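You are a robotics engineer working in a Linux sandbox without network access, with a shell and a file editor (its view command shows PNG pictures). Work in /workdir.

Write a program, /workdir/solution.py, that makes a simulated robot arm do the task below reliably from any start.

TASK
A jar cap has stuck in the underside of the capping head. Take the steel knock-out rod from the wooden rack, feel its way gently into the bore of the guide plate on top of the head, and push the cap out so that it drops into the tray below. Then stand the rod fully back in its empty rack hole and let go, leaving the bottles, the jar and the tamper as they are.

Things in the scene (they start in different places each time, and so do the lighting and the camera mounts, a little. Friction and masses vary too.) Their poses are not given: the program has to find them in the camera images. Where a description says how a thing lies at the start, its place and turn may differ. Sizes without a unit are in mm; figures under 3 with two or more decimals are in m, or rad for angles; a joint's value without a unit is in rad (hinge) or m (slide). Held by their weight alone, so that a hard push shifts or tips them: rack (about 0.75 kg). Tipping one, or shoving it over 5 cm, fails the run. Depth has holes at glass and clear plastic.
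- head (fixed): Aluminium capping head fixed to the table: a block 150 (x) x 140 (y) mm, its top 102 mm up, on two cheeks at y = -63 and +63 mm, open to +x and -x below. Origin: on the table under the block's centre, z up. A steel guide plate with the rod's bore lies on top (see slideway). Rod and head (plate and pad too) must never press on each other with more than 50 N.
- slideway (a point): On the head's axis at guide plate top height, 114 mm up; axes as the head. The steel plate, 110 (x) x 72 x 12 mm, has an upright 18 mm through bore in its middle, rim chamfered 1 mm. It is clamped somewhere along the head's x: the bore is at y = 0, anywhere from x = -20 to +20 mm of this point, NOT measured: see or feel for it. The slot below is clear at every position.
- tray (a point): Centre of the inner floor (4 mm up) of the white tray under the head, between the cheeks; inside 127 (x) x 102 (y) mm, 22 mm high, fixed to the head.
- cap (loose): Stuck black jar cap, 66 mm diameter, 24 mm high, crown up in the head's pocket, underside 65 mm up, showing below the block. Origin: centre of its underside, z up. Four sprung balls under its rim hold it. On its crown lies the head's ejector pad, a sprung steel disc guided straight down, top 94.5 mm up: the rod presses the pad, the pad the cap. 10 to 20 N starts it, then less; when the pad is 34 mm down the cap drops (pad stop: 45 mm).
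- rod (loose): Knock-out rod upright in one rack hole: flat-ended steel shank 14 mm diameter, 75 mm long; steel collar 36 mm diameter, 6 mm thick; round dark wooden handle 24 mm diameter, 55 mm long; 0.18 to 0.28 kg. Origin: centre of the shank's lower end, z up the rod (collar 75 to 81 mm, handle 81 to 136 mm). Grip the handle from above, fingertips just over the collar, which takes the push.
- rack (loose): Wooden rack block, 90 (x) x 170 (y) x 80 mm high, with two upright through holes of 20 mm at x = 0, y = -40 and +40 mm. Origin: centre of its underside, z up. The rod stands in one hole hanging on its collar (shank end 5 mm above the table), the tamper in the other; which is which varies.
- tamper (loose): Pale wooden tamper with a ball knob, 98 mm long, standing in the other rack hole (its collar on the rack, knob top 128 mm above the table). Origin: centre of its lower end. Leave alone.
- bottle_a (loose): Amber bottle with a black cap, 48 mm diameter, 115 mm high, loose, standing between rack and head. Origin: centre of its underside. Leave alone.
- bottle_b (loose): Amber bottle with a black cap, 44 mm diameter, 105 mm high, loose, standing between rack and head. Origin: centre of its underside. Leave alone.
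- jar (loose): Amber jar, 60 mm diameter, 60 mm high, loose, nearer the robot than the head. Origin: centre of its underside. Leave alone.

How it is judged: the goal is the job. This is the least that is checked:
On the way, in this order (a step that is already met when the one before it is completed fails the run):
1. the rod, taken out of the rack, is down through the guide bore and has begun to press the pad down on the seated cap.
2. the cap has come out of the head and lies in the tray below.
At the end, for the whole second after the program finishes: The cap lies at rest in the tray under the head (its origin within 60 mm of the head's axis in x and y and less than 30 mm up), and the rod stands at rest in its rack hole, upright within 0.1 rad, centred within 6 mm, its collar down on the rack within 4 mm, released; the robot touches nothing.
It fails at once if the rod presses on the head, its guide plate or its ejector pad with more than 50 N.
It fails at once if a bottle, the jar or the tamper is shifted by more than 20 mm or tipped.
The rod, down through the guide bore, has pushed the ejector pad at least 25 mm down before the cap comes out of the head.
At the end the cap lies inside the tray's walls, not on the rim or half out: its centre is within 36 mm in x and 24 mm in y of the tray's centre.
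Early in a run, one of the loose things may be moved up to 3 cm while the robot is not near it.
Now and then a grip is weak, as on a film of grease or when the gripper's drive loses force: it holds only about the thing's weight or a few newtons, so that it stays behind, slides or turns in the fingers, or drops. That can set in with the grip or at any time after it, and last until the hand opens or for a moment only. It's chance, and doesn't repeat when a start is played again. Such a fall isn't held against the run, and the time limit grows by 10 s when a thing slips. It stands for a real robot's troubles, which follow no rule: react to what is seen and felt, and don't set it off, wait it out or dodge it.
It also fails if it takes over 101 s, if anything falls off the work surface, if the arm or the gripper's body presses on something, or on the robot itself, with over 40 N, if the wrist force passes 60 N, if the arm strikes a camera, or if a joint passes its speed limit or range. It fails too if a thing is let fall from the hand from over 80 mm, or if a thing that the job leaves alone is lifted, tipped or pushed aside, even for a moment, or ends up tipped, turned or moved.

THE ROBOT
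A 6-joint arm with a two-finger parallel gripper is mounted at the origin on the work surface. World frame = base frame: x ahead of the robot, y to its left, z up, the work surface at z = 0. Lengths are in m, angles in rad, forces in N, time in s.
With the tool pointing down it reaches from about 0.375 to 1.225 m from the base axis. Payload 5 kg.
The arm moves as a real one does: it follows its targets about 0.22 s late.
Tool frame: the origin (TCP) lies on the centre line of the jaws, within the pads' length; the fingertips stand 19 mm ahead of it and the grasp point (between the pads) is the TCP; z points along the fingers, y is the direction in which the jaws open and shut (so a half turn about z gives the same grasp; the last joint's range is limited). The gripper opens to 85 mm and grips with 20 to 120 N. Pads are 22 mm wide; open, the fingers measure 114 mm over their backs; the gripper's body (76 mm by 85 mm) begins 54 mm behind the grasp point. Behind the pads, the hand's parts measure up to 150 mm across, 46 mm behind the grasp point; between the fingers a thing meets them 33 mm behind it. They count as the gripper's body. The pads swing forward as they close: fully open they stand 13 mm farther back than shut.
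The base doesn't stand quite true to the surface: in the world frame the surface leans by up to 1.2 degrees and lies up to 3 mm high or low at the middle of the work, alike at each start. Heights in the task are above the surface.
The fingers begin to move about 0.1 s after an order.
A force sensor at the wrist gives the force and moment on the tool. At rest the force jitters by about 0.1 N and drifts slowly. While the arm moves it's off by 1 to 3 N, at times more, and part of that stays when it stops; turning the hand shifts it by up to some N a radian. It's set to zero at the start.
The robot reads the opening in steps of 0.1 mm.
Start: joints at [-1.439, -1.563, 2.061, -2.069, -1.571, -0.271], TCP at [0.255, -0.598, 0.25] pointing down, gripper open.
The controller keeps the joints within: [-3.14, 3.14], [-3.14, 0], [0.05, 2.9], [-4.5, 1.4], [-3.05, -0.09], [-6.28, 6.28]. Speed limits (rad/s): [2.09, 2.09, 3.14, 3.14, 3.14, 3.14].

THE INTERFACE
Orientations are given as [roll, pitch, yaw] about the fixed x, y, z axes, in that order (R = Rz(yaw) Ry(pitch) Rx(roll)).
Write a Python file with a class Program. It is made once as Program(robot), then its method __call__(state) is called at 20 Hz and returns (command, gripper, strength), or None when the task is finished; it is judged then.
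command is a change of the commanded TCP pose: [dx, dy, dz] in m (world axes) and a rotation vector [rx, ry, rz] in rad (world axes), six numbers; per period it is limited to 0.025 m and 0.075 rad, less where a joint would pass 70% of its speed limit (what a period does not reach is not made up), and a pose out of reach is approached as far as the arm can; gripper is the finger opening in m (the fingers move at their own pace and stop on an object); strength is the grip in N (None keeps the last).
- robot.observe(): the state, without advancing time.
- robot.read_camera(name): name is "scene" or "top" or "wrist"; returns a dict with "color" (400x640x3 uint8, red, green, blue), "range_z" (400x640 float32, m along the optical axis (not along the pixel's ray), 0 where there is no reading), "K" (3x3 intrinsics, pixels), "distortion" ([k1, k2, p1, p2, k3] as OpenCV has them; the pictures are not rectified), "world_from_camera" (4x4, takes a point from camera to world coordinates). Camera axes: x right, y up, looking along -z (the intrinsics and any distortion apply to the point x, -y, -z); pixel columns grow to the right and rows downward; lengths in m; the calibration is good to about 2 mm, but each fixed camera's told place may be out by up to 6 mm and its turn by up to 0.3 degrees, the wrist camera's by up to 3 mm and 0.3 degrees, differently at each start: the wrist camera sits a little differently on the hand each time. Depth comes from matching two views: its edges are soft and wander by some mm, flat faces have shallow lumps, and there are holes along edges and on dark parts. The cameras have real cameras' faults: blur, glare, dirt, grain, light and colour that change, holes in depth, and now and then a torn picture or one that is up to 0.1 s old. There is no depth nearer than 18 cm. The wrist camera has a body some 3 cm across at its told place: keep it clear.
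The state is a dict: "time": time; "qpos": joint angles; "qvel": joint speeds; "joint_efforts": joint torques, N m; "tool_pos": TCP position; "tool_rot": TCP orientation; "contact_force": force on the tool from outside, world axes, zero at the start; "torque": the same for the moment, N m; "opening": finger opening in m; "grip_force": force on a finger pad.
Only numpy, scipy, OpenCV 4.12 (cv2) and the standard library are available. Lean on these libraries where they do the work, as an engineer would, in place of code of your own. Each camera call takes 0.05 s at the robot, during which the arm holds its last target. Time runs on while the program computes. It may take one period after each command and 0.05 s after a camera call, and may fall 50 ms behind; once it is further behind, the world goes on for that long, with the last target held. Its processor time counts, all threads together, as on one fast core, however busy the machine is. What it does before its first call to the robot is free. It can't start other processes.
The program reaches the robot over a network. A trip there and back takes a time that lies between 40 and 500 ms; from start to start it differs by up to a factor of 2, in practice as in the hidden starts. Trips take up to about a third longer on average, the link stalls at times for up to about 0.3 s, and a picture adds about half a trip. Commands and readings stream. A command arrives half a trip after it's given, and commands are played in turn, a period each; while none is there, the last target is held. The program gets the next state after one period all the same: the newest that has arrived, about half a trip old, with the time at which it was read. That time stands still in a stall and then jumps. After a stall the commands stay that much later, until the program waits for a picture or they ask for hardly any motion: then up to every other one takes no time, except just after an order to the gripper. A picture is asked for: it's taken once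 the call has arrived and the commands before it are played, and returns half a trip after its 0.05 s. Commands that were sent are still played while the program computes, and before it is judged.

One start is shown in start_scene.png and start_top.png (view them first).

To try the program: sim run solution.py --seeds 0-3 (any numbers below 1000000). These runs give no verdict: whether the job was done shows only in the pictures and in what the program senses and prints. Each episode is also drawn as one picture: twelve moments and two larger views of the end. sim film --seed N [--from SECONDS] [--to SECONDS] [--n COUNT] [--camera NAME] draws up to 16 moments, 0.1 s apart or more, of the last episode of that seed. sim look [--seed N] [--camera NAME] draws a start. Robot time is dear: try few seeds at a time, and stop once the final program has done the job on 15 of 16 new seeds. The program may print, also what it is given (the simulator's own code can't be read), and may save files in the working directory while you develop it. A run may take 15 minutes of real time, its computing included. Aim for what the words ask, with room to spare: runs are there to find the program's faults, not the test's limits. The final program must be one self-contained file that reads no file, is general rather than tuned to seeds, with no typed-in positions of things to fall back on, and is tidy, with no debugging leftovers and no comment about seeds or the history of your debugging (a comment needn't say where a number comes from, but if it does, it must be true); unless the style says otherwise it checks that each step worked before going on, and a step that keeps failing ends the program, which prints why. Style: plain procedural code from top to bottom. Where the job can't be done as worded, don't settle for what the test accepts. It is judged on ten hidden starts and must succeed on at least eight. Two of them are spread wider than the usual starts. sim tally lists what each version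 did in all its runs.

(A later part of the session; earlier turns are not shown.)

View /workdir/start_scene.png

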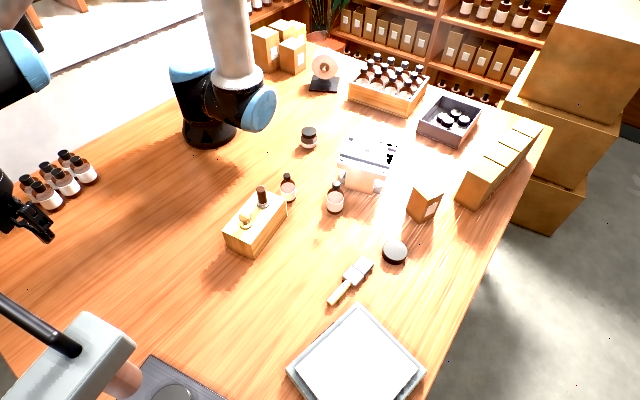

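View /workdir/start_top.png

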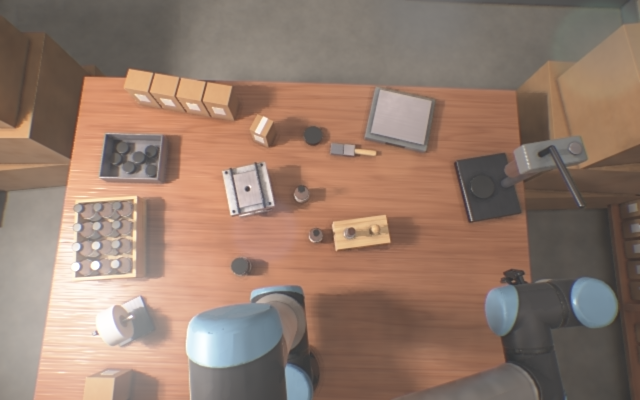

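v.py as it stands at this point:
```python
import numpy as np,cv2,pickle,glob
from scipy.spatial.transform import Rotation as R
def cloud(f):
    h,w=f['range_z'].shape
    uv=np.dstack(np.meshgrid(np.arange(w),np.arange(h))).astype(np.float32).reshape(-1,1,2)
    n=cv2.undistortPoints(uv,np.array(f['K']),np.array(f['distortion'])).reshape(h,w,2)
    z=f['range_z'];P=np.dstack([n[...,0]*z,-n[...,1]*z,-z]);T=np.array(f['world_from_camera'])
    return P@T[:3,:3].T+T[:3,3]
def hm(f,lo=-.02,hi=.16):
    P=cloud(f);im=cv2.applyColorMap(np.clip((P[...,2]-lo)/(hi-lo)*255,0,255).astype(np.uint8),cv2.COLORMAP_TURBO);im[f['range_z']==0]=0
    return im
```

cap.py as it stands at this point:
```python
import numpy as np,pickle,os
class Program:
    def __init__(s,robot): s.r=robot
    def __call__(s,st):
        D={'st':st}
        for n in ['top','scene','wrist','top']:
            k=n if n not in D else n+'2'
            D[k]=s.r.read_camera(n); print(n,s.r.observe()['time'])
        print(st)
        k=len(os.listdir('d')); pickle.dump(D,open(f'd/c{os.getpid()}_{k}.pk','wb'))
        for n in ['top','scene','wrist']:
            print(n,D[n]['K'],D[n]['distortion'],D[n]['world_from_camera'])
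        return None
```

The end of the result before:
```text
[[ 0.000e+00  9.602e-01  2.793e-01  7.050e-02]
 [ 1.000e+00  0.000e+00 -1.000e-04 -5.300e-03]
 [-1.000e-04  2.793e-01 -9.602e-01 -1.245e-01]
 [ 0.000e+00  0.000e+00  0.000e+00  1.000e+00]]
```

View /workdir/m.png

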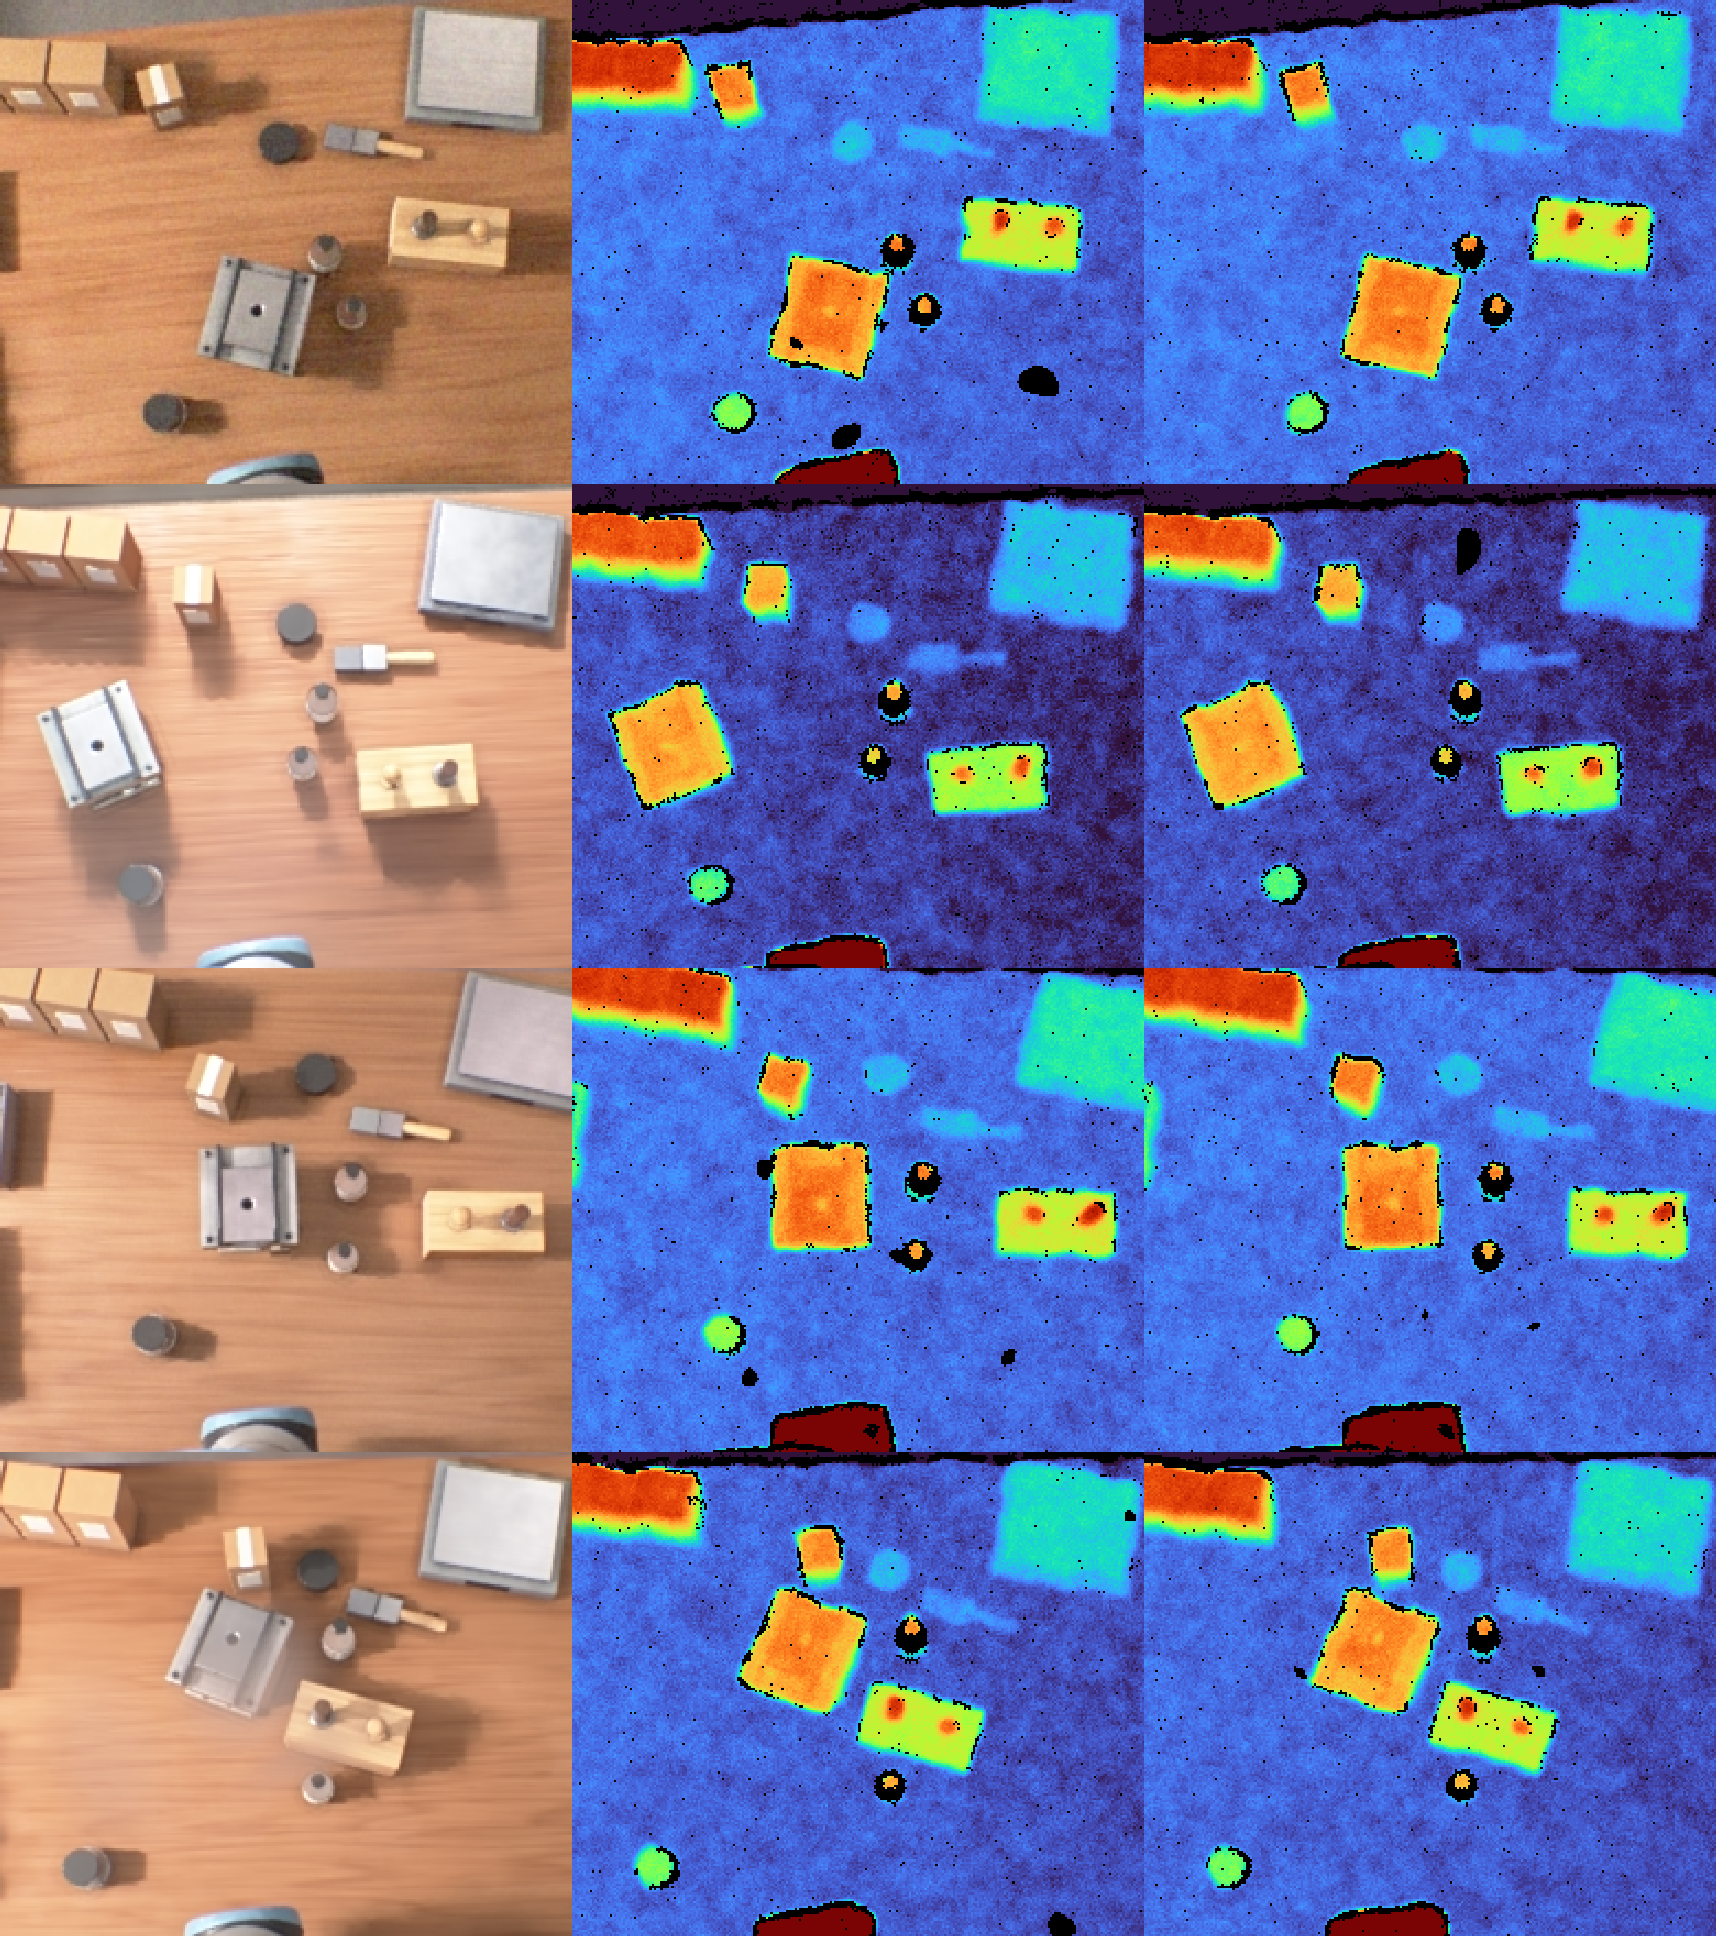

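```bash
cd /workdir; cat > co.py <<'E'
from v import *
def fit_plane(P):
    A=np.c_[P[:,:2],np.ones(len(P))];c=np.array([0,0,np.median(P[:,2])])
    for tol in (.02,.01,.006,.004):
        k=abs(A@c-P[:,2])<tol;c=np.linalg.lstsq(A[k],P[k,2],rcond=None)[0]
    return c
def find_block(P,H,size,h,tol):
    res=.005;lo=np.array([.2,-.7]);n=(180,280)
    def grid(m):
        return np.histogram2d(P[m,0],P[m,1],bins=n,range=[[lo[0],lo[0]+n[0]*res],[lo[1],lo[1]+n[1]*res]])[0]
    on=(grid(abs(H-h)<tol)>0).astype(np.float32); hi=(grid(H>h-tol-.01)>0).astype(np.float32)
    g=np.arange(-28,29)*res;X,Y=np.meshgrid(g,g,indexing='ij');best=[]
    for a in np.radians(np.arange(-90,90,3)):
        d=np.maximum(abs(X*np.cos(a)+Y*np.sin(a))-size[0]/2,abs(-X*np.sin(a)+Y*np.cos(a))-size[1]/2)
        i=(d<0).astype(np.float32);o=((d>.003)&(d<.02)).astype(np.float32)
        s=cv2.filter2D(on,-1,i/i.sum())-cv2.filter2D(hi,-1,o/o.sum())
        k=np.unravel_index(s.argmax(),s.shape);best.append((s[k],lo+(np.array(k)+.5)*res,a))
    return max(best,key=lambda b:b[0])
def coarse(f):
    P=cloud(f)[f['range_z']>0];P=P[(abs(P[:,2])<.3)]
    c=fit_plane(P[(abs(P[:,2])<.04)&(P[:,0]>.2)&(P[:,0]<.9)&(abs(P[:,1])<.5)]);H=P[:,2]-P[:,:2]@c[:2]-c[2]
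    return c,find_block(P,H,(.15,.14),.109,.014),find_block(P,H,(.09,.17),.08,.01)
if __name__=='__main__':
  for p in sorted(glob.glob('d/c*')):
    D=pickle.load(open(p,'rb'))
    for k in('top','top2','scene'):print(k,coarse(D[k]))
E
time python3 co.py
```

```text
top (array([0.00462602, 0.00901324, 0.00087512]), (np.float32(0.8674614), array([0.4775, 0.0325]), np.float64(-0.3141592653589793)), (np.float32(0.7674112), array([ 0.5775, -0.2675]), np.float64(-0.20943951023931956)))
top2 (array([0.00550625, 0.00914811, 0.0006528 ]), (np.float32(0.8862811), array([0.4775, 0.0275]), np.float64(-0.3141592653589793)), (np.float32(0.77032876), array([ 0.5825, -0.2675]), np.float64(-0.20943951023931956)))
scene (array([0.00189601, 0.01369133, 0.00287204]), (np.float32(0.8172961), array([0.4775, 0.0275]), np.float64(-0.3665191429188092)), (np.float32(0.7357338), array([ 0.5725, -0.2675]), np.float64(-0.20943951023931956)))
top (array([ 0.00030216,  0.01326858, -0.00856711]), (np.float32(0.90656483), array([0.5625, 0.2775]), np.float64(0.3665191429188092)), (np.float32(0.7769053), array([ 0.4925, -0.1975]), np.float64(0.0)))
top2 (array([ 0.00039507,  0.01413184, -0.00859703]), (np.float32(0.89737195), array([0.5625, 0.2725]), np.float64(0.3141592653589793)), (np.float32(0.78028345), array([ 0.4925, -0.1975]), np.float64(0.0)))
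scene (array([ 0.00203766,  0.01157944, -0.00025244]), (np.float32(0.72106767), array([0.5675, 0.2575]), np.float64(0.3665191429188092)), (np.float32(0.6700534), array([ 0.5025, -0.2125]), np.float64(0.0)))
top (array([0.00068223, 0.00584752, 0.00323131]), (np.float32(0.9416809), array([0.5725, 0.0625]), np.float64(0.0)), (np.float32(0.8028912), array([ 0.5475, -0.2875]), np.float64(0.0)))
top2 (array([0.00034327, 0.00570583, 0.00346899]), (np.float32(0.9208255), array([0.5725, 0.0625]), np.float64(0.0)), (np.float32(0.8033607), array([ 0.5475, -0.2875]), np.float64(0.0)))
scene (array([ 0.00206279,  0.00648962, -0.00767258]), (np.float32(0.8161327), array([0.5775, 0.0675]), np.float64(0.0)), (np.float32(0.7572062), array([ 0.5475, -0.2825]), np.float64(0.0)))
top (array([ 0.00125802,  0.01054281, -0.00142824]), (np.float32(0.8919581), array([0.6475, 0.0575]), np.float64(-0.4188790204786391)), (np.float32(0.7826423), array([ 0.5325, -0.1125]), np.float64(-0.3141592653589793)))
top2 (array([ 0.00123947,  0.01081769, -0.00135244]), (np.float32(0.90674603), array([0.6425, 0.0575]), np.float64(-0.3665191429188092)), (np.float32(0.7892105), array([ 0.5325, -0.1125]), np.float64(-0.3141592653589793)))
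scene (array([-0.00320092,  0.01237587,  0.00691298]), (np.float32(0.6415441), array([0.6375, 0.0575]), np.float64(-0.3665191429188092)), (np.float32(0.71504784), array([ 0.5275, -0.1125]), np.float64(-0.3141592653589793)))

real	0m13.020s
user	0m13.413s
sys	0m0.145s
```

```bash
cd /workdir; python3 - <<'E'
s=open('v.py').read()+open('co.py').read().replace('from v import *','').split("if __name__")[0]
s+='''
import os
def down(y): return R.from_euler('xyz',[np.pi,0,y])
class Program:
    def __init__(s,robot): s.r=robot;s.g=None;s.log=[];s.fr=[]
    def __call__(s,st):
        s.st=st;s.log.append((st,getattr(s,'p',None)))
        if s.g is None: s.g=s.run()
        return next(s.g,None)
    def move(s,p,yaw,v=.3):
        p0,y0=s.p.copy(),s.y;d=np.array(p)-p0
        n=int(max(np.linalg.norm(d)/v*1.57,abs(yaw-y0)/1.4*1.57,.4)*20)+1
        for i in range(1,n+1):
            u=.5-.5*np.cos(np.pi*i/n);q=p0+u*d;y=y0+u*(yaw-y0)
            c=np.r_[q-s.p,0,0,y-s.y];s.p,s.y=q,y
            yield c,.085,None
        for i in range(14): yield np.zeros(6),.085,None
    def snap(s,tag,n='wrist'):
        f=s.r.read_camera(n);f['st']=s.r.observe();f['tag']=tag;s.fr.append(f);print(tag,f['st']['time'],f['st']['tool_pos']-s.p,f['st']['contact_force']);return f
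    def run(s):
        s.p=s.st['tool_pos'].copy();s.y=s.st['tool_rot'][2]
        c,h,r=coarse(s.snap('top','top'));ya=r[2]-np.pi/2
        ax=np.array([-np.sin(r[2]),np.cos(r[2])])
        for yaw in (ya+np.pi,ya):
            L=[('rack',r[1],.25),('head',h[1],.235)]
            for t,xy,z in (L if yaw>ya else L[::-1]):
                yield from s.move([*xy,z],yaw); s.snap(t); s.snap(t)
        pickle.dump((s.fr,s.log),open('d/w%d.pk'%int(h[1][0]*1e4+h[1][1]*1e3),'wb'))
'''
open('cap.py','w').write(s)
E
time sim run cap.py --seeds 0-2; ls d
```

```text
seed 0: ran (16.08 s, 0.82 s of it while the program computed)
  peaks (forces smoothed over 0.04 s; joint_speed as a share of its limit): {'wrist_N': 1.04, 'joint_speed': 0.44}
  printed:
    top 0.175 [ 3.86887814e-05 -1.21586731e-05  1.89982827e-05] [0.03223363 0.10078597 0.04102273]
    rack 4.95 [ 1.00298348e-05 -2.51797894e-05  1.74791943e-05] [ -6.50042004 -10.6548113   -0.1058555 ]
    rack 5.2167 [ 1.90050974e-05 -1.01126034e-05  2.43351745e-05] [-6.57216718e+00 -1.08710761e+01  7.58756547e-03]
    head 7.3083 [ 1.71965520e-05 -2.37718864e-05  2.29640525e-05] [ -6.47205335 -10.65361966  -0.11260251]
    head 7.575 [-1.32636543e-05 -2.36966267e-05 -1.06054403e-05] [-6.63889980e+00 -1.05918990e+01 -9.53571167e-03]
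    head 12.125 [ 7.98851937e-06 -2.68586425e-05  1.60847328e-05] [ 4.03714495 -2.52291905  0.02623609]
    head 12.4 [-5.67148695e-06  4.84612262e-06  1.20930834e-05] [ 3.91404452 -2.34626954  0.07741872]
    rack 14.4583 [ 1.82828639e-05 -2.05065302e-05 -2.50487991e-06] [ 4.06107170e+00 -2.30837912e+00  2.03350785e-03]
    rack 14.7 [ 1.32723477e-05 -6.16254269e-06  1.38819197e-05] [ 4.05179558 -2.37399426  0.26172765]
seed 1: ran (18.64 s, 0.79 s of it while the program computed)
  peaks (forces smoothed over 0.04 s; joint_speed as a share of its limit): {'wrist_N': 0.78, 'joint_speed': 0.44}
  printed:
    top 0.1583 [-6.97550976e-07  3.39728950e-06  1.44055261e-06] [ 0.0248037   0.19166181 -0.04409662]
    rack 4.9833 [-2.19890943e-06  1.25664657e-06  1.18385221e-06] [-4.06835669  7.56080296  0.03022178]
    rack 5.1917 [ 8.91259742e-06 -1.77706532e-06  1.88477525e-05] [-3.92753329  7.78261001  0.09516888]
    head 8.675 [-1.11805035e-05 -2.86226804e-06 -8.25919249e-06] [-3.77139625  7.90805711  0.12810403]
    head 8.9 [-1.35488192e-05 -1.00140923e-05  7.34580890e-07] [-3.68046438  7.98200285  0.32201627]
    head 13.3917 [-1.48840779e-05  7.42304542e-06  1.69632686e-06] [-1.59121387 -0.70743445  0.01123254]
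    head 13.6083 [ 1.74684884e-06 -5.67647434e-07  2.09452155e-05] [-1.43196911 -0.77441262  0.05510386]
    rack 17.0833 [-4.94780619e-07  2.09603174e-05  1.51266412e-07] [-1.68699273 -0.72319175  0.16097684]
    rack 17.2833 [ 6.96095084e-06 -6.70242016e-06  2.33752420e-05] [-1.35664085 -0.50466385  0.14847446]
seed 2: ran (17.36 s, 0.78 s of it while the program computed)
  peaks (forces smoothed over 0.04 s; joint_speed as a share of its limit): {'wrist_N': 0.76, 'joint_speed': 0.44}
  printed:
    top 0.25 [-2.13374078e-05 -2.88210092e-05  2.47084475e-05] [-0.04119754 -0.14158491  0.02728014]
    rack 4.9667 [-3.97758786e-06 -3.78642789e-06  7.98761820e-06] [-1.91721109  2.09501572  0.17380163]
    rack 5.2333 [-1.34206188e-05  3.55909424e-06  7.31251109e-06] [-2.05807035  2.18183655  0.164211  ]
    head 7.95 [-6.41878077e-06 -2.43314768e-05  1.27553206e-05] [-2.2366      2.12336075  0.07759625]
    head 8.175 [-2.55312261e-05 -5.49372232e-06  1.19558940e-05] [-2.2300496   1.87150777 -0.10303093]
    head 12.7583 [-7.55411627e-06 -2.01888745e-05  2.43990111e-05] [-0.66638247 -1.06412365  0.09192221]
    head 13.0333 [-5.48739306e-06 -1.41725671e-05  2.09523704e-05] [-0.35578573 -0.96128389 -0.19284797]
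    rack 15.7333 [-9.95635928e-06 -2.39403406e-05  4.05136318e-05] [-0.60817131 -0.68036941  0.37956623]
    rack 15.9917 [-6.80140125e-06 -5.19343119e-06  1.45216318e-05] [-0.81330187 -0.6477726   0.09203169]
seed 0 drawn, picture: /workdir/pics/film_7_0.png
seed 1 drawn, picture: /workdir/pics/film_7_1.png
seed 2 drawn, picture: /workdir/pics/film_7_2.png
3 run
c1295_2.pk
c1296_1.pk
c1297_0.pk
c1298_3.pk
w4807.pk
w5902.pk
w6532.pk

real	0m48.570s
user	0m0.025s
sys	0m0.024s
```

```bash
cd /workdir; python3 -c "
from v import *
o=[]
for p in sorted(glob.glob('d/w*')):
    F,L=pickle.load(open(p,'rb'))
    o.append(np.hstack([F[i]['color'][...,::-1] for i in (3,5,7)]))
    if len(o)<4:o.append(np.hstack([hm(F[i]) for i in (3,5,7)]))
cv2.imwrite('m.png',np.vstack(o))
"
```

View /workdir/m.png

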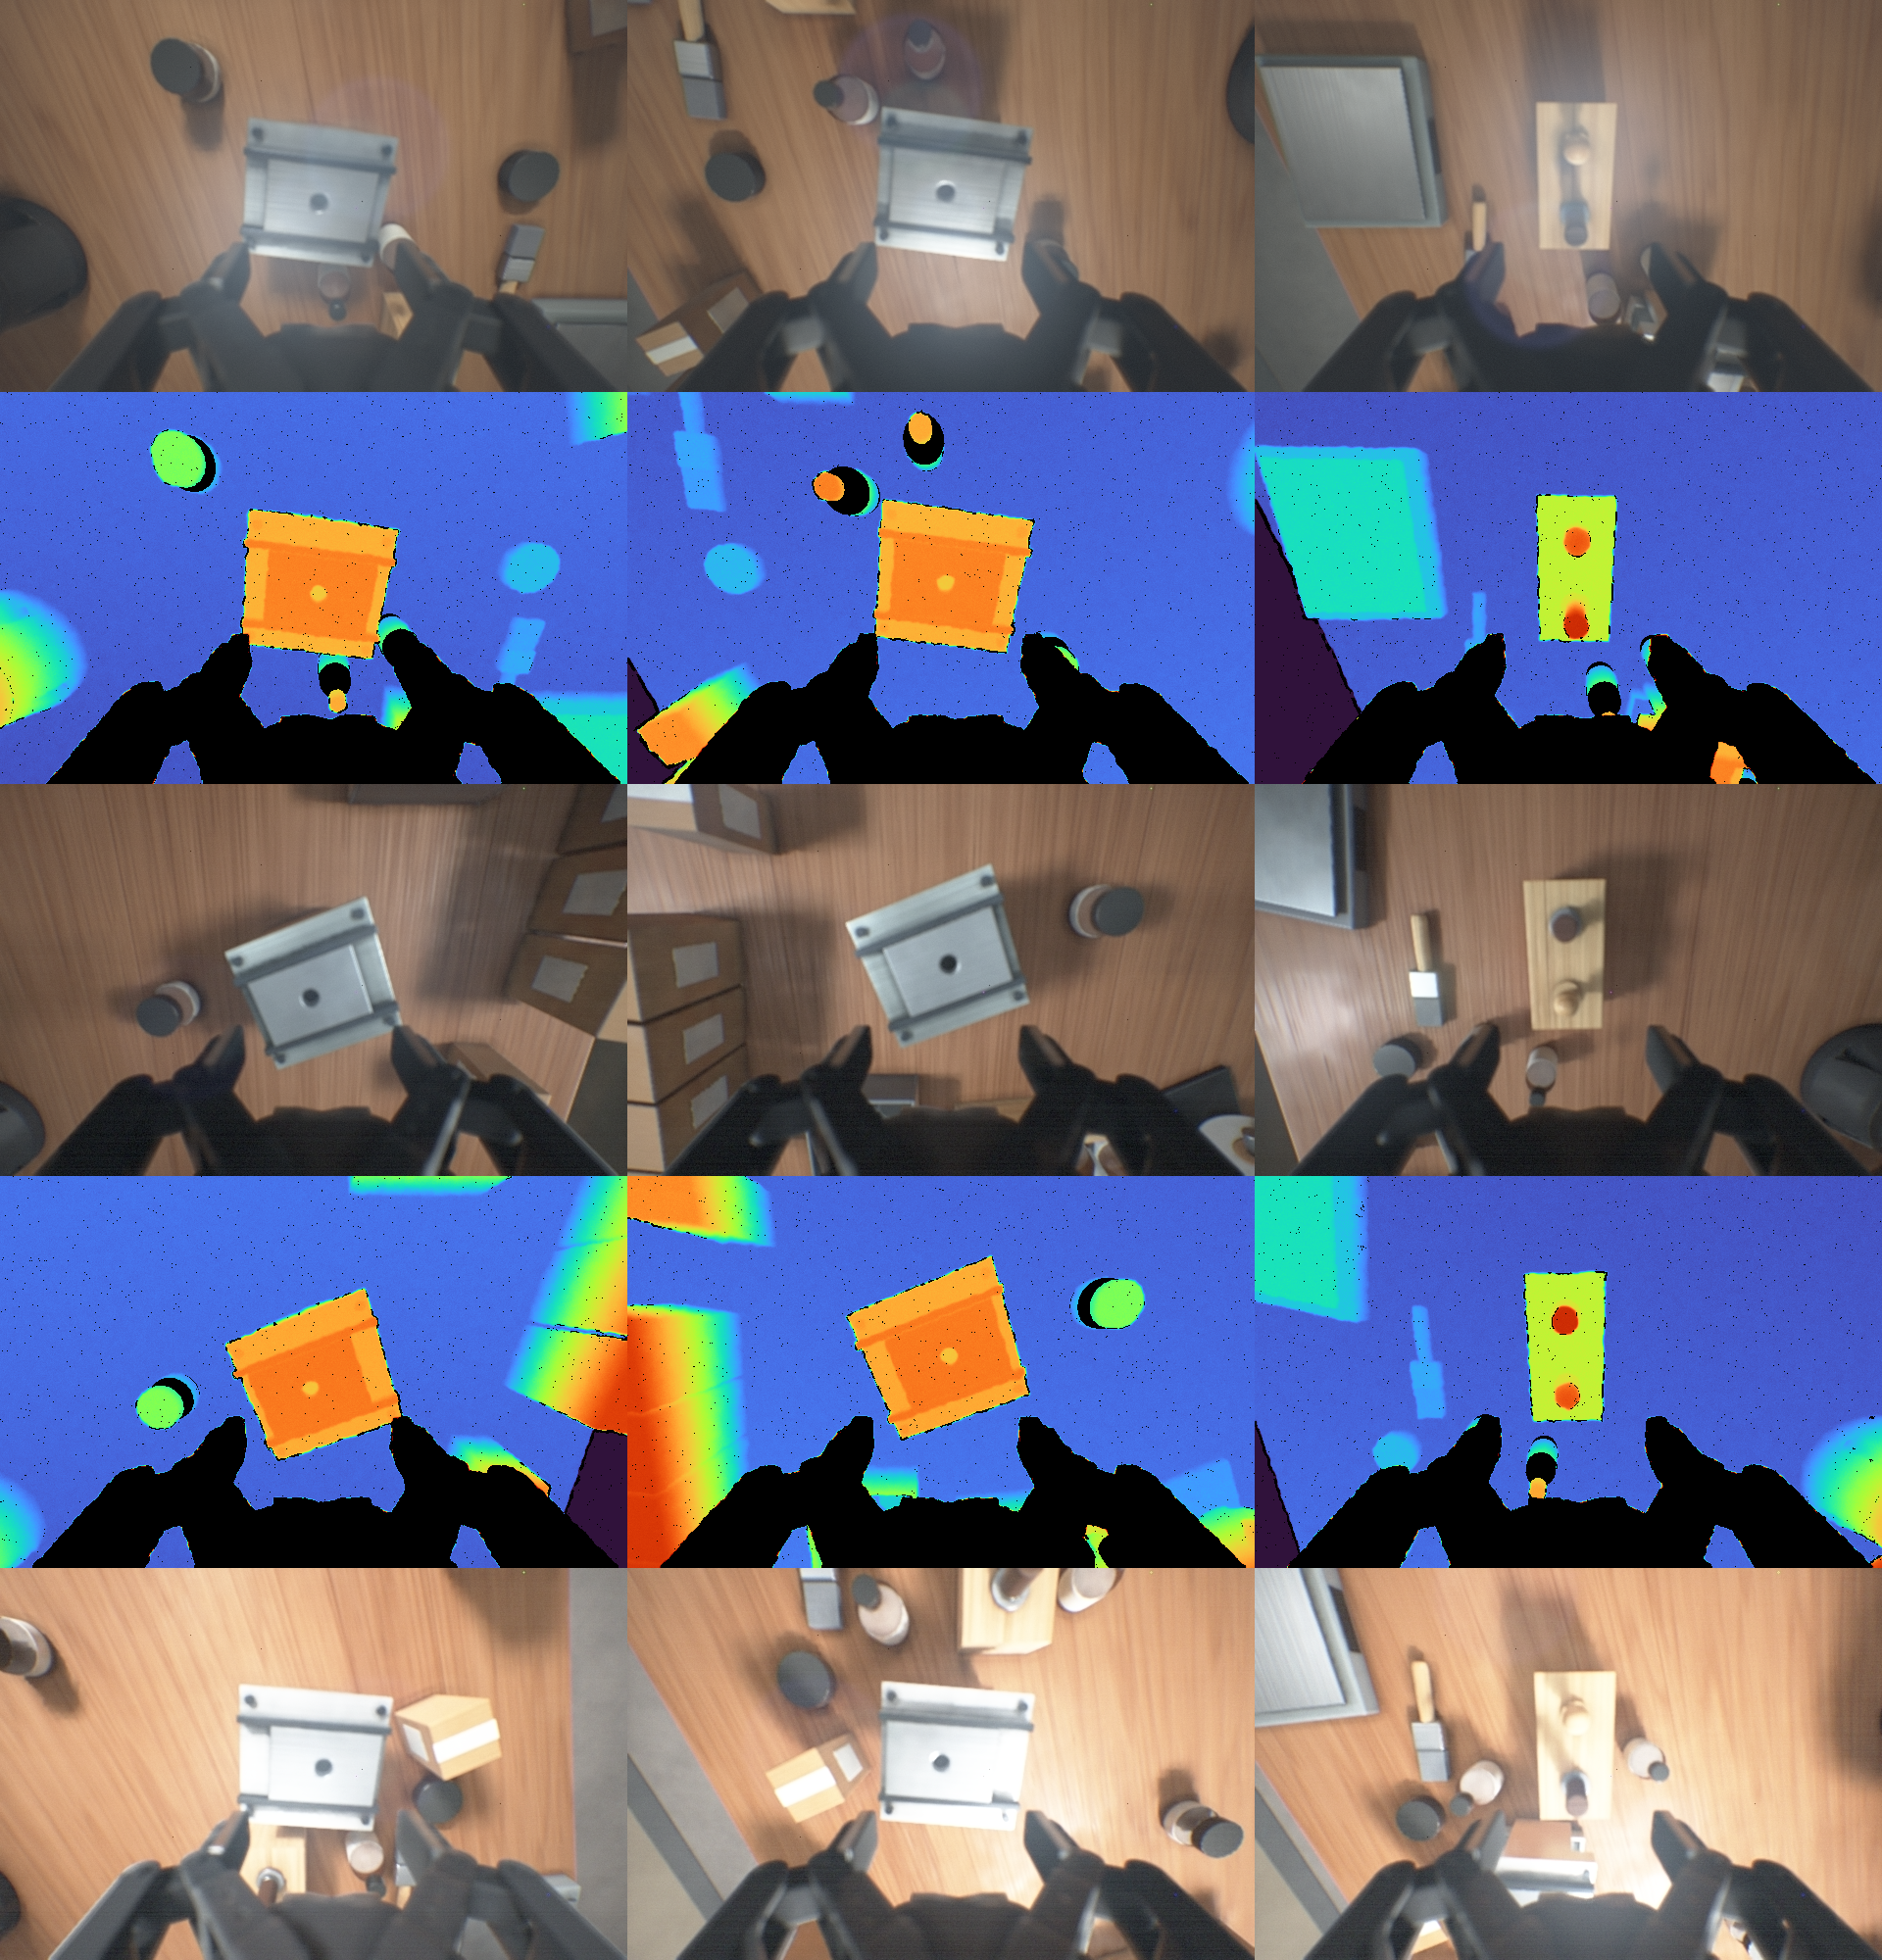

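```bash
cd /workdir; cat >> v.py <<'E'
def project(f,P):
    T=np.array(f['world_from_camera']);C=(P.reshape(-1,3)-T[:3,3])@T[:3,:3]*[1,-1,-1]
    return cv2.projectPoints(C,np.zeros(3),np.zeros(3),np.array(f['K']),np.array(f['distortion']))[0].reshape(*P.shape[:-1],2).astype(np.float32)
def ortho(f,c,half=.03,res=.00025):
    g=np.arange(-half,half,res);X,Y=np.meshgrid(g,g);P=np.dstack([X+c[0],Y+c[1],X*0+c[2]]);uv=project(f,P)
    h=cloud(f)[...,2].astype(np.float32);h[f['range_z']==0]=-1
    return cv2.remap(f['color'],uv,None,cv2.INTER_CUBIC),cv2.remap(h,uv,None,cv2.INTER_NEAREST)
E
python3 -c "
from co import *
o=[]
for p in sorted(glob.glob('d/w*')):
    F,L=pickle.load(open(p,'rb'));a=[];b=[];print(p)
    for i in (3,4,5,6,1,2,7,8):
        f=F[i];P=cloud(f)[f['range_z']>0];c=fit_plane(P[abs(P[:,2])<.02]);H=P[:,2]-P[:,:2]@c[:2]-c[2]
        t=f['st']['tool_pos'];r=np.linalg.norm(P[:,:2]-t[:2],axis=1)
        if f['tag']=='head':
            Q=P[(r<.045)&(abs(H-.114)<.005)];z=np.median(Q[:,2]);q=P[(r<.028)&(H<.107)];cc=np.r_[np.median(q[:,:2],0),z];e=fit_plane(Q)
        else:
            Q=P[(r<.06)&(H>.134)];cc=np.median(Q,0);z=cc[2];e=fit_plane(P[(r<.09)&(abs(H-.08)<.006)])
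        print(f['tag'],c.round(4),e.round(4),cc.round(4),round(z-cc[:2]@c[:2]-c[2],4))
        if i in(3,1):c0=cc
        im,h=ortho(f,np.r_[c0[:2],z]);a.append(im[...,::-1]);b.append(cv2.applyColorMap(np.clip((h-z+.025)/.03*255,0,255).astype(np.uint8),cv2.COLORMAP_TURBO))
    o+=[np.hstack(a),np.hstack(b)]
cv2.imwrite('m.png',np.vstack(o))
"
```

View /workdir/m.png

```text
d/w4807.pk
head [ 0.0041  0.0091 -0.0011] [0.0028 0.006  0.1132] [0.4751 0.0207 0.1148] 0.1137
head [ 0.0041  0.0092 -0.0011] [0.0035 0.006  0.1129] [0.4755 0.021  0.1148] 0.1137
head [-0.001   0.0088  0.0013] [-0.0017  0.0075  0.1153] [0.4778 0.033  0.1147] 0.1136
head [-0.001   0.0088  0.0013] [-0.0028  0.0085  0.1158] [0.4778 0.033  0.1147] 0.1136
rack [ 0.0045  0.0089 -0.0014] [0.0049 0.0073 0.0777] [ 0.5825 -0.2341  0.1395] 0.1404
rack [ 0.0045  0.0088 -0.0014] [0.0046 0.0078 0.078 ] [ 0.5821 -0.2344  0.1394] 0.1403
rack [-0.0006  0.0084  0.0014] [-0.0013  0.0089  0.0817] [ 0.5824 -0.2318  0.1393] 0.1402
rack [-0.0006  0.0084  0.0013] [-0.0014  0.0089  0.0817] [ 0.5823 -0.2317  0.1394] 0.1403
d/w5902.pk
head [0.0003 0.0087 0.0006] [0.001  0.0047 0.1152] [0.5556 0.2562 0.1171] 0.1141
head [0.0003 0.0087 0.0006] [0.0007 0.0039 0.1155] [0.5556 0.2562 0.117 ] 0.114
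head [ 0.0027  0.0102 -0.0012] [0.0035 0.0054 0.1136] [0.5588 0.266  0.1171] 0.1141
head [ 0.0027  0.0102 -0.0012] [0.0049 0.006  0.1126] [0.5589 0.2661 0.1171] 0.114
rack [0.0007 0.008  0.0003] [-0.0002  0.007   0.0805] [ 0.4949 -0.2468  0.1394] 0.1408
rack [0.0007 0.0081 0.0003] [0.001 0.007 0.08 ] [ 0.4948 -0.247   0.1394] 0.1408
rack [ 0.0028  0.0094 -0.0006] [0.0021 0.0085 0.0796] [ 0.5009 -0.2458  0.1394] 0.1408
rack [ 0.0029  0.0094 -0.0006] [0.0033 0.0086 0.0791] [ 0.5    -0.2465  0.1394] 0.1408
d/w6532.pk
head [-0.0024  0.01    0.0031] [-0.0038  0.0076  0.1179] [0.6509 0.0477 0.116 ] 0.114
head [-0.0024  0.0099  0.0031] [-0.0041  0.0063  0.1182] [0.6507 0.0476 0.116 ] 0.114
head [ 0.0058  0.0082 -0.0022] [0.0059 0.0094 0.1115] [0.6536 0.0593 0.1159] 0.1138
head [ 0.0058  0.0082 -0.0022] [0.0064 0.0088 0.1113] [0.6535 0.0594 0.1159] 0.1138
rack [-0.0023  0.0097  0.0028] [-0.0029  0.009   0.083 ] [ 0.5398 -0.0771  0.1417] 0.1408
rack [-0.0023  0.0097  0.0028] [-0.0027  0.0092  0.0829] [ 0.5402 -0.0773  0.1416] 0.1407
rack [ 0.0058  0.0079 -0.0017] [0.0053 0.0084 0.0785] [ 0.5409 -0.0757  0.1416] 0.1408
rack [ 0.0058  0.0079 -0.0017] [0.0055 0.0087 0.0784] [ 0.5405 -0.0756  0.1416] 0.1408
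```

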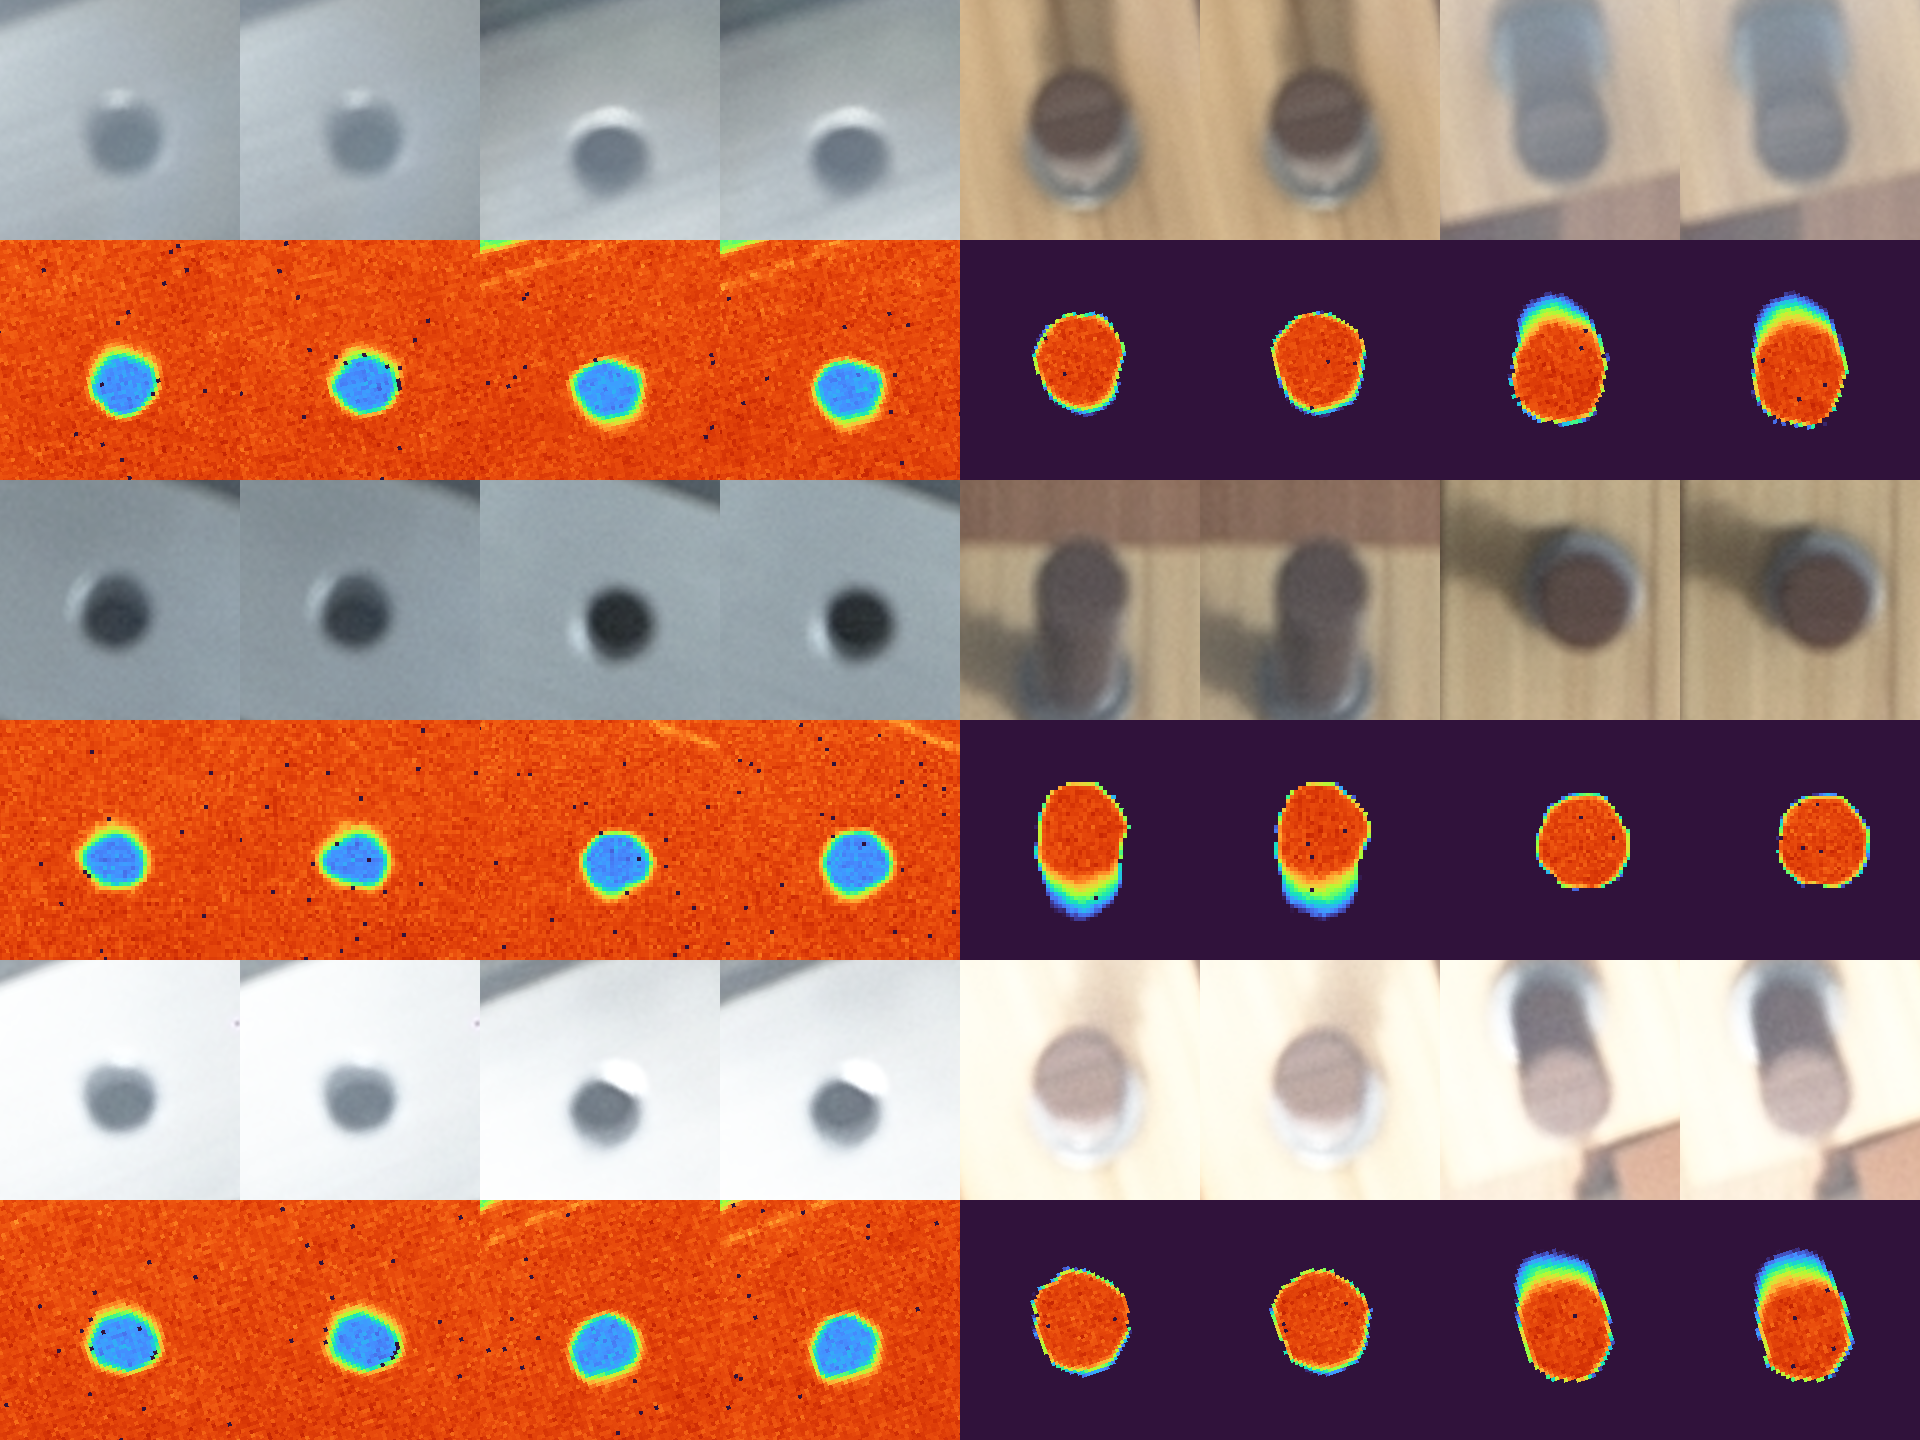

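```bash
cd /workdir; python3 - <<'E'
s=open('cap.py').read().split("    def run(s)")[0].replace("yield c,.085,None","yield c,s.o,s.f").replace("yield np.zeros(6),.085,None","yield np.zeros(6),s.o,s.f")
s+='''
    def creep(s,dz,v,lim):
        f0=np.mean([l[0]['contact_force'] for l in s.log[-5:]],0)
        for i in range(int(abs(dz)/v*20)):
            if np.linalg.norm(s.st['contact_force']-f0)>lim: print('stop',s.st['time']);break
            c=np.r_[0,0,np.sign(dz)*v/20];s.p=s.p+c
            yield np.r_[c,0,0,0],s.o,s.f
        for i in range(14): yield np.zeros(6),s.o,s.f
    def run(s):
        s.o=.085;s.f=60
        s.p=s.st['tool_pos'].copy();s.y=s.st['tool_rot'][2]
        c,h,r=coarse(s.snap('top','top'));ya=r[2]-np.pi/2
        B=[]
        def prep(f):
            P=cloud(f)[f['range_z']>0];c=fit_plane(P[abs(P[:,2])<.02]);return P,P[:,2]-P[:,:2]@c[:2]-c[2],np.linalg.norm(P[:,:2]-s.p[:2],axis=1),f['world_from_camera'][:3,3]
        for yaw in (ya,ya+np.pi):
            yield from s.move([*h[1],.23],yaw); P,H,d,C=prep(s.snap('head'))
            z=np.median(P[(d<.03)&(abs(H-.114)<.004),2]);q=P[(d<.031)&(H<.109)]
            q=C+(q-C)*((z-C[2])/(q[:,2:]-C[2]));m=np.median(q,0);B.append(q[np.linalg.norm(q-m,axis=1)<.012].mean(0))
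        bore=np.mean(B,0);bias=B[1]-bore;print(B)
        yield from s.move([*r[1],.24],yaw); P,H,d,C=prep(s.snap('rack'))
        rod=P[(d<.08)&(H>.136)];rod=np.r_[rod.mean(0)[:2],np.median(rod[:,2])]-bias
        s.o=.05
        yield from s.move([*rod[:2],.24],yaw); P,H,d,C=prep(s.snap('rod'))
        q=P[(d<.03)&(H>.137)];print(rod,q.mean(0)-bias);rod[:2]=(q.mean(0)-bias)[:2]
        yield from s.move([*rod[:2],rod[2]-.032],yaw,.1); s.snap('pre')
        s.o=0
        yield from s.move(s.p,yaw); s.snap('gripped');print(s.st['opening'],s.st['grip_force'])
        yield from s.move([*rod[:2],.265],yaw,.1); s.snap('lifted')
        yield from s.move([bore[0],bore[1]+.02,.265],yaw,.15); s.snap('high')
        z0=bore[2]+.104
        yield from s.move([bore[0],bore[1]+.02,z0+.003],yaw,.1); s.snap('low')
        yield from s.creep(-.006,.0015,4)
        yield from s.move([bore[0],bore[1]+.02,z0+.004],yaw,.1)
        yield from s.move([bore[0],bore[1],z0+.003],yaw,.1); s.snap('over')
        yield from s.creep(-.008,.002,4);s.snap('in');s.snap('scene','scene')
        if s.p[2]<z0-.004:
            yield from s.creep(-.053,.006,30);s.snap('pushed');s.snap('scene','scene')
        yield from s.move([*bore[:2],.265],yaw,.06); s.snap('out')
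        yield from s.move([*rod[:2],.265],yaw,.15); s.snap('back')
        yield from s.move([*rod[:2],rod[2]-.032+.078],yaw,.15)
        yield from s.creep(-.008,.003,4)
        yield from s.creep(-.068,.02,6);s.o=.05
        yield from s.move(s.p,yaw)
        yield from s.move([*rod[:2],.24],yaw,.1); s.snap('end')
        pickle.dump((s.fr,s.log),open('d/x%d.pk'%int(h[1][0]*1e4+h[1][1]*1e3),'wb'))
'''
open('cap2.py','w').write(s)
E
time sim run cap2.py --seeds 0-1; ls d; python3 -c "import matplotlib"
```

```text
seed 0: ran (69.04 s, 1.19 s of it while the program computed)
  peaks (forces smoothed over 0.04 s; joint_speed as a share of its limit): {'wrist_N': 10.58, 'joint_speed': 0.44}
  printed:
    top 0.175 [ 3.86887814e-05 -1.21586731e-05  1.89982827e-05] [0.03223363 0.10078597 0.04102273]
    head 6.0917 [ 2.26621177e-05 -4.44819222e-06  2.85209196e-05] [ 4.06871689 -2.63196389 -0.07239105]
    head 10.7083 [ 1.00100353e-05 -9.09315365e-06  1.21114962e-05] [ -6.58990389 -10.76661065  -0.1057212 ]
    [array([0.65208863, 0.05424135, 0.11591495]), array([0.65160013, 0.05267882, 0.11598802])]
    rack 12.85 [ 1.90315277e-05 -7.29808000e-06  2.26711271e-05] [ -6.50220509 -10.52762836   0.03590868]
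    rod 14.3333 [ 4.90992777e-07 -4.72189586e-06 -1.13903284e-05] [ -6.51624856 -10.62101202   0.03122928]
    [ 0.53947631 -0.07781659  0.14169101] [ 0.54045098 -0.07562565  0.14148871]
    pre 17.4167 [ 2.01798520e-05 -1.86081520e-05  2.43517442e-05] [ -6.51615241 -10.77281362  -0.13684292]
    gripped 18.8417 [ 1.46935323e-04 -7.67449917e-05  1.56161967e-04] [ -6.50373636 -10.7302408    1.94360249]
    0.022671999999999998 58.58218252658844
    lifted 22.4167 [-1.42079698e-04  5.73796258e-05 -2.46605974e-04] [ -6.43444851 -10.56818035  -2.68618131]
    high 25.35 [-1.63282317e-04 -3.49433423e-06 -2.79332737e-04] [ -6.76515572 -10.81484873  -2.71026397]
    low 27.2 [-1.62973465e-04  9.48828382e-06 -2.36943569e-04] [ -6.6184243  -10.89537002  -2.57625434]
    stop 29.3417
    over 32.6167 [-1.63139470e-04  2.06559892e-05 -2.23352735e-04] [ -6.37512042 -10.62061175  -2.58036582]
    in 37.625 [-1.66177792e-04  2.87785759e-05 -2.22517634e-04] [ -6.61168331 -10.82227186  -2.3968327 ]
    scene 37.8917 [-1.84984337e-04  3.07671207e-05 -2.61333991e-04] [ -6.26234027 -10.51258802  -2.30965915]
    pushed 47.675 [-1.00495229e-04  4.50521738e-05 -8.28537953e-05] [ -6.34869947 -10.42083345  -0.95467726]
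    scene 47.95 [-7.52934255e-05  1.33067034e-06 -5.92153520e-05] [ -6.51085309 -10.34484766  -1.0093479 ]
    out 51.6167 [-1.67527597e-04  1.74428982e-05 -2.43774012e-04] [ -6.4845792  -10.56655057  -2.67398862]
    back 54.425 [-1.63520232e-04  8.48004253e-05 -2.45305198e-04] [ -6.53269913 -10.5006092   -2.53716318]
    end 67.6 [ 1.70129178e-06 -1.80689153e-05  3.46873615e-05] [ -6.45763279 -10.55113837   0.14932895]
seed 1: ran (77.58 s, 1.09 s of it while the program computed)
  peaks (forces smoothed over 0.04 s; joint_speed as a share of its limit): {'wrist_N': 10.31, 'joint_speed': 0.44}
  printed:
    top 0.1583 [-6.97550976e-07  3.39728950e-06  1.44055261e-06] [ 0.0248037   0.19166181 -0.04409662]
    head 6.75 [ 2.25679682e-05 -4.56814404e-06  1.60555843e-05] [-1.6580677  -0.62381837  0.00218075]
    head 11.3333 [1.42063307e-05 5.14700978e-07 2.35575183e-05] [-3.7009263   7.89760943 -0.03373613]
    [array([0.55964174, 0.26183958, 0.1170851 ]), array([0.55418188, 0.26072705, 0.11711992])]
    rack 14.9083 [-1.35335820e-05 -1.33599061e-06 -9.33051258e-06] [-3.87011121  8.06138866  0.0228925 ]
    rod 16.375 [-9.49762405e-06  1.32750109e-05  7.23804664e-06] [-3.85943759  7.97226443  0.34096415]
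    [ 0.4976951  -0.24667243  0.1394766 ] [ 0.49842447 -0.24776959  0.13914663]
    pre 19.4583 [-1.42495485e-06  1.59202370e-05 -1.77990303e-06] [-3.50061798  7.82964805  0.13393543]
    gripped 20.8333 [ 0.00011953 -0.00012438  0.00016653] [-3.78501801  7.59437901  2.20495719]
    0.022671999999999998 58.56025457382202
    lifted 24.2833 [-9.27074279e-05  9.15534220e-05 -1.92620540e-04] [-3.71789352  7.9962667  -2.18969786]
    high 30.825 [-1.45538645e-04 -3.50700490e-05 -1.96774168e-04] [-3.56871996  8.2155931  -2.31061565]
    low 32.4 [-1.44031432e-04 -1.47048539e-05 -1.77936578e-04] [-3.77953101  7.90020561 -2.01534143]
    stop 34.7
    over 37.9417 [-1.39196612e-04 -1.66852605e-05 -1.76164137e-04] [-3.72716823  8.10058323 -2.0562963 ]
    in 42.875 [-1.55685090e-04 -3.23268143e-05 -2.00101024e-04] [-3.81133917  7.90790061 -1.7631389 ]
    scene 43.0833 [-1.51285010e-04 -3.41568779e-05 -1.98670819e-04] [-3.72853741  8.01168055 -1.81359429]
    pushed 52.8417 [-5.03029300e-05 -3.05442856e-07 -1.05120106e-05] [-3.64212508  8.01778129 -0.49022439]
    scene 53.0667 [-6.44648866e-05  5.02129178e-06 -3.95541635e-05] [-3.66801029  7.83154878 -0.57285197]
    out 56.6917 [-1.53190303e-04 -1.78702718e-05 -1.66750667e-04] [-3.79420663  7.92113773 -2.16075391]
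    back 63.025 [-0.00011958  0.00010132 -0.00019223] [-3.51068529  7.83323824 -1.98637221]
    end 76.175 [-2.00843930e-05 -1.41706135e-05  3.16676444e-06] [-3.87914431  7.92221219  0.42402361]
seed 0 drawn, picture: /workdir/pics/film_9_0.png
seed 1 drawn, picture: /workdir/pics/film_9_1.png
2 run
c1295_2.pk
c1296_1.pk
c1297_0.pk
c1298_3.pk
w4807.pk
w5902.pk
w6532.pk
x5902.pk
x6532.pk

real	2m8.841s
user	0m0.031s
sys	0m0.012s
Traceback (most recent call last):
  File "<string>", line 1, in <module>
    import matplotlib
ModuleNotFoundError: No module named 'matplotlib'
```

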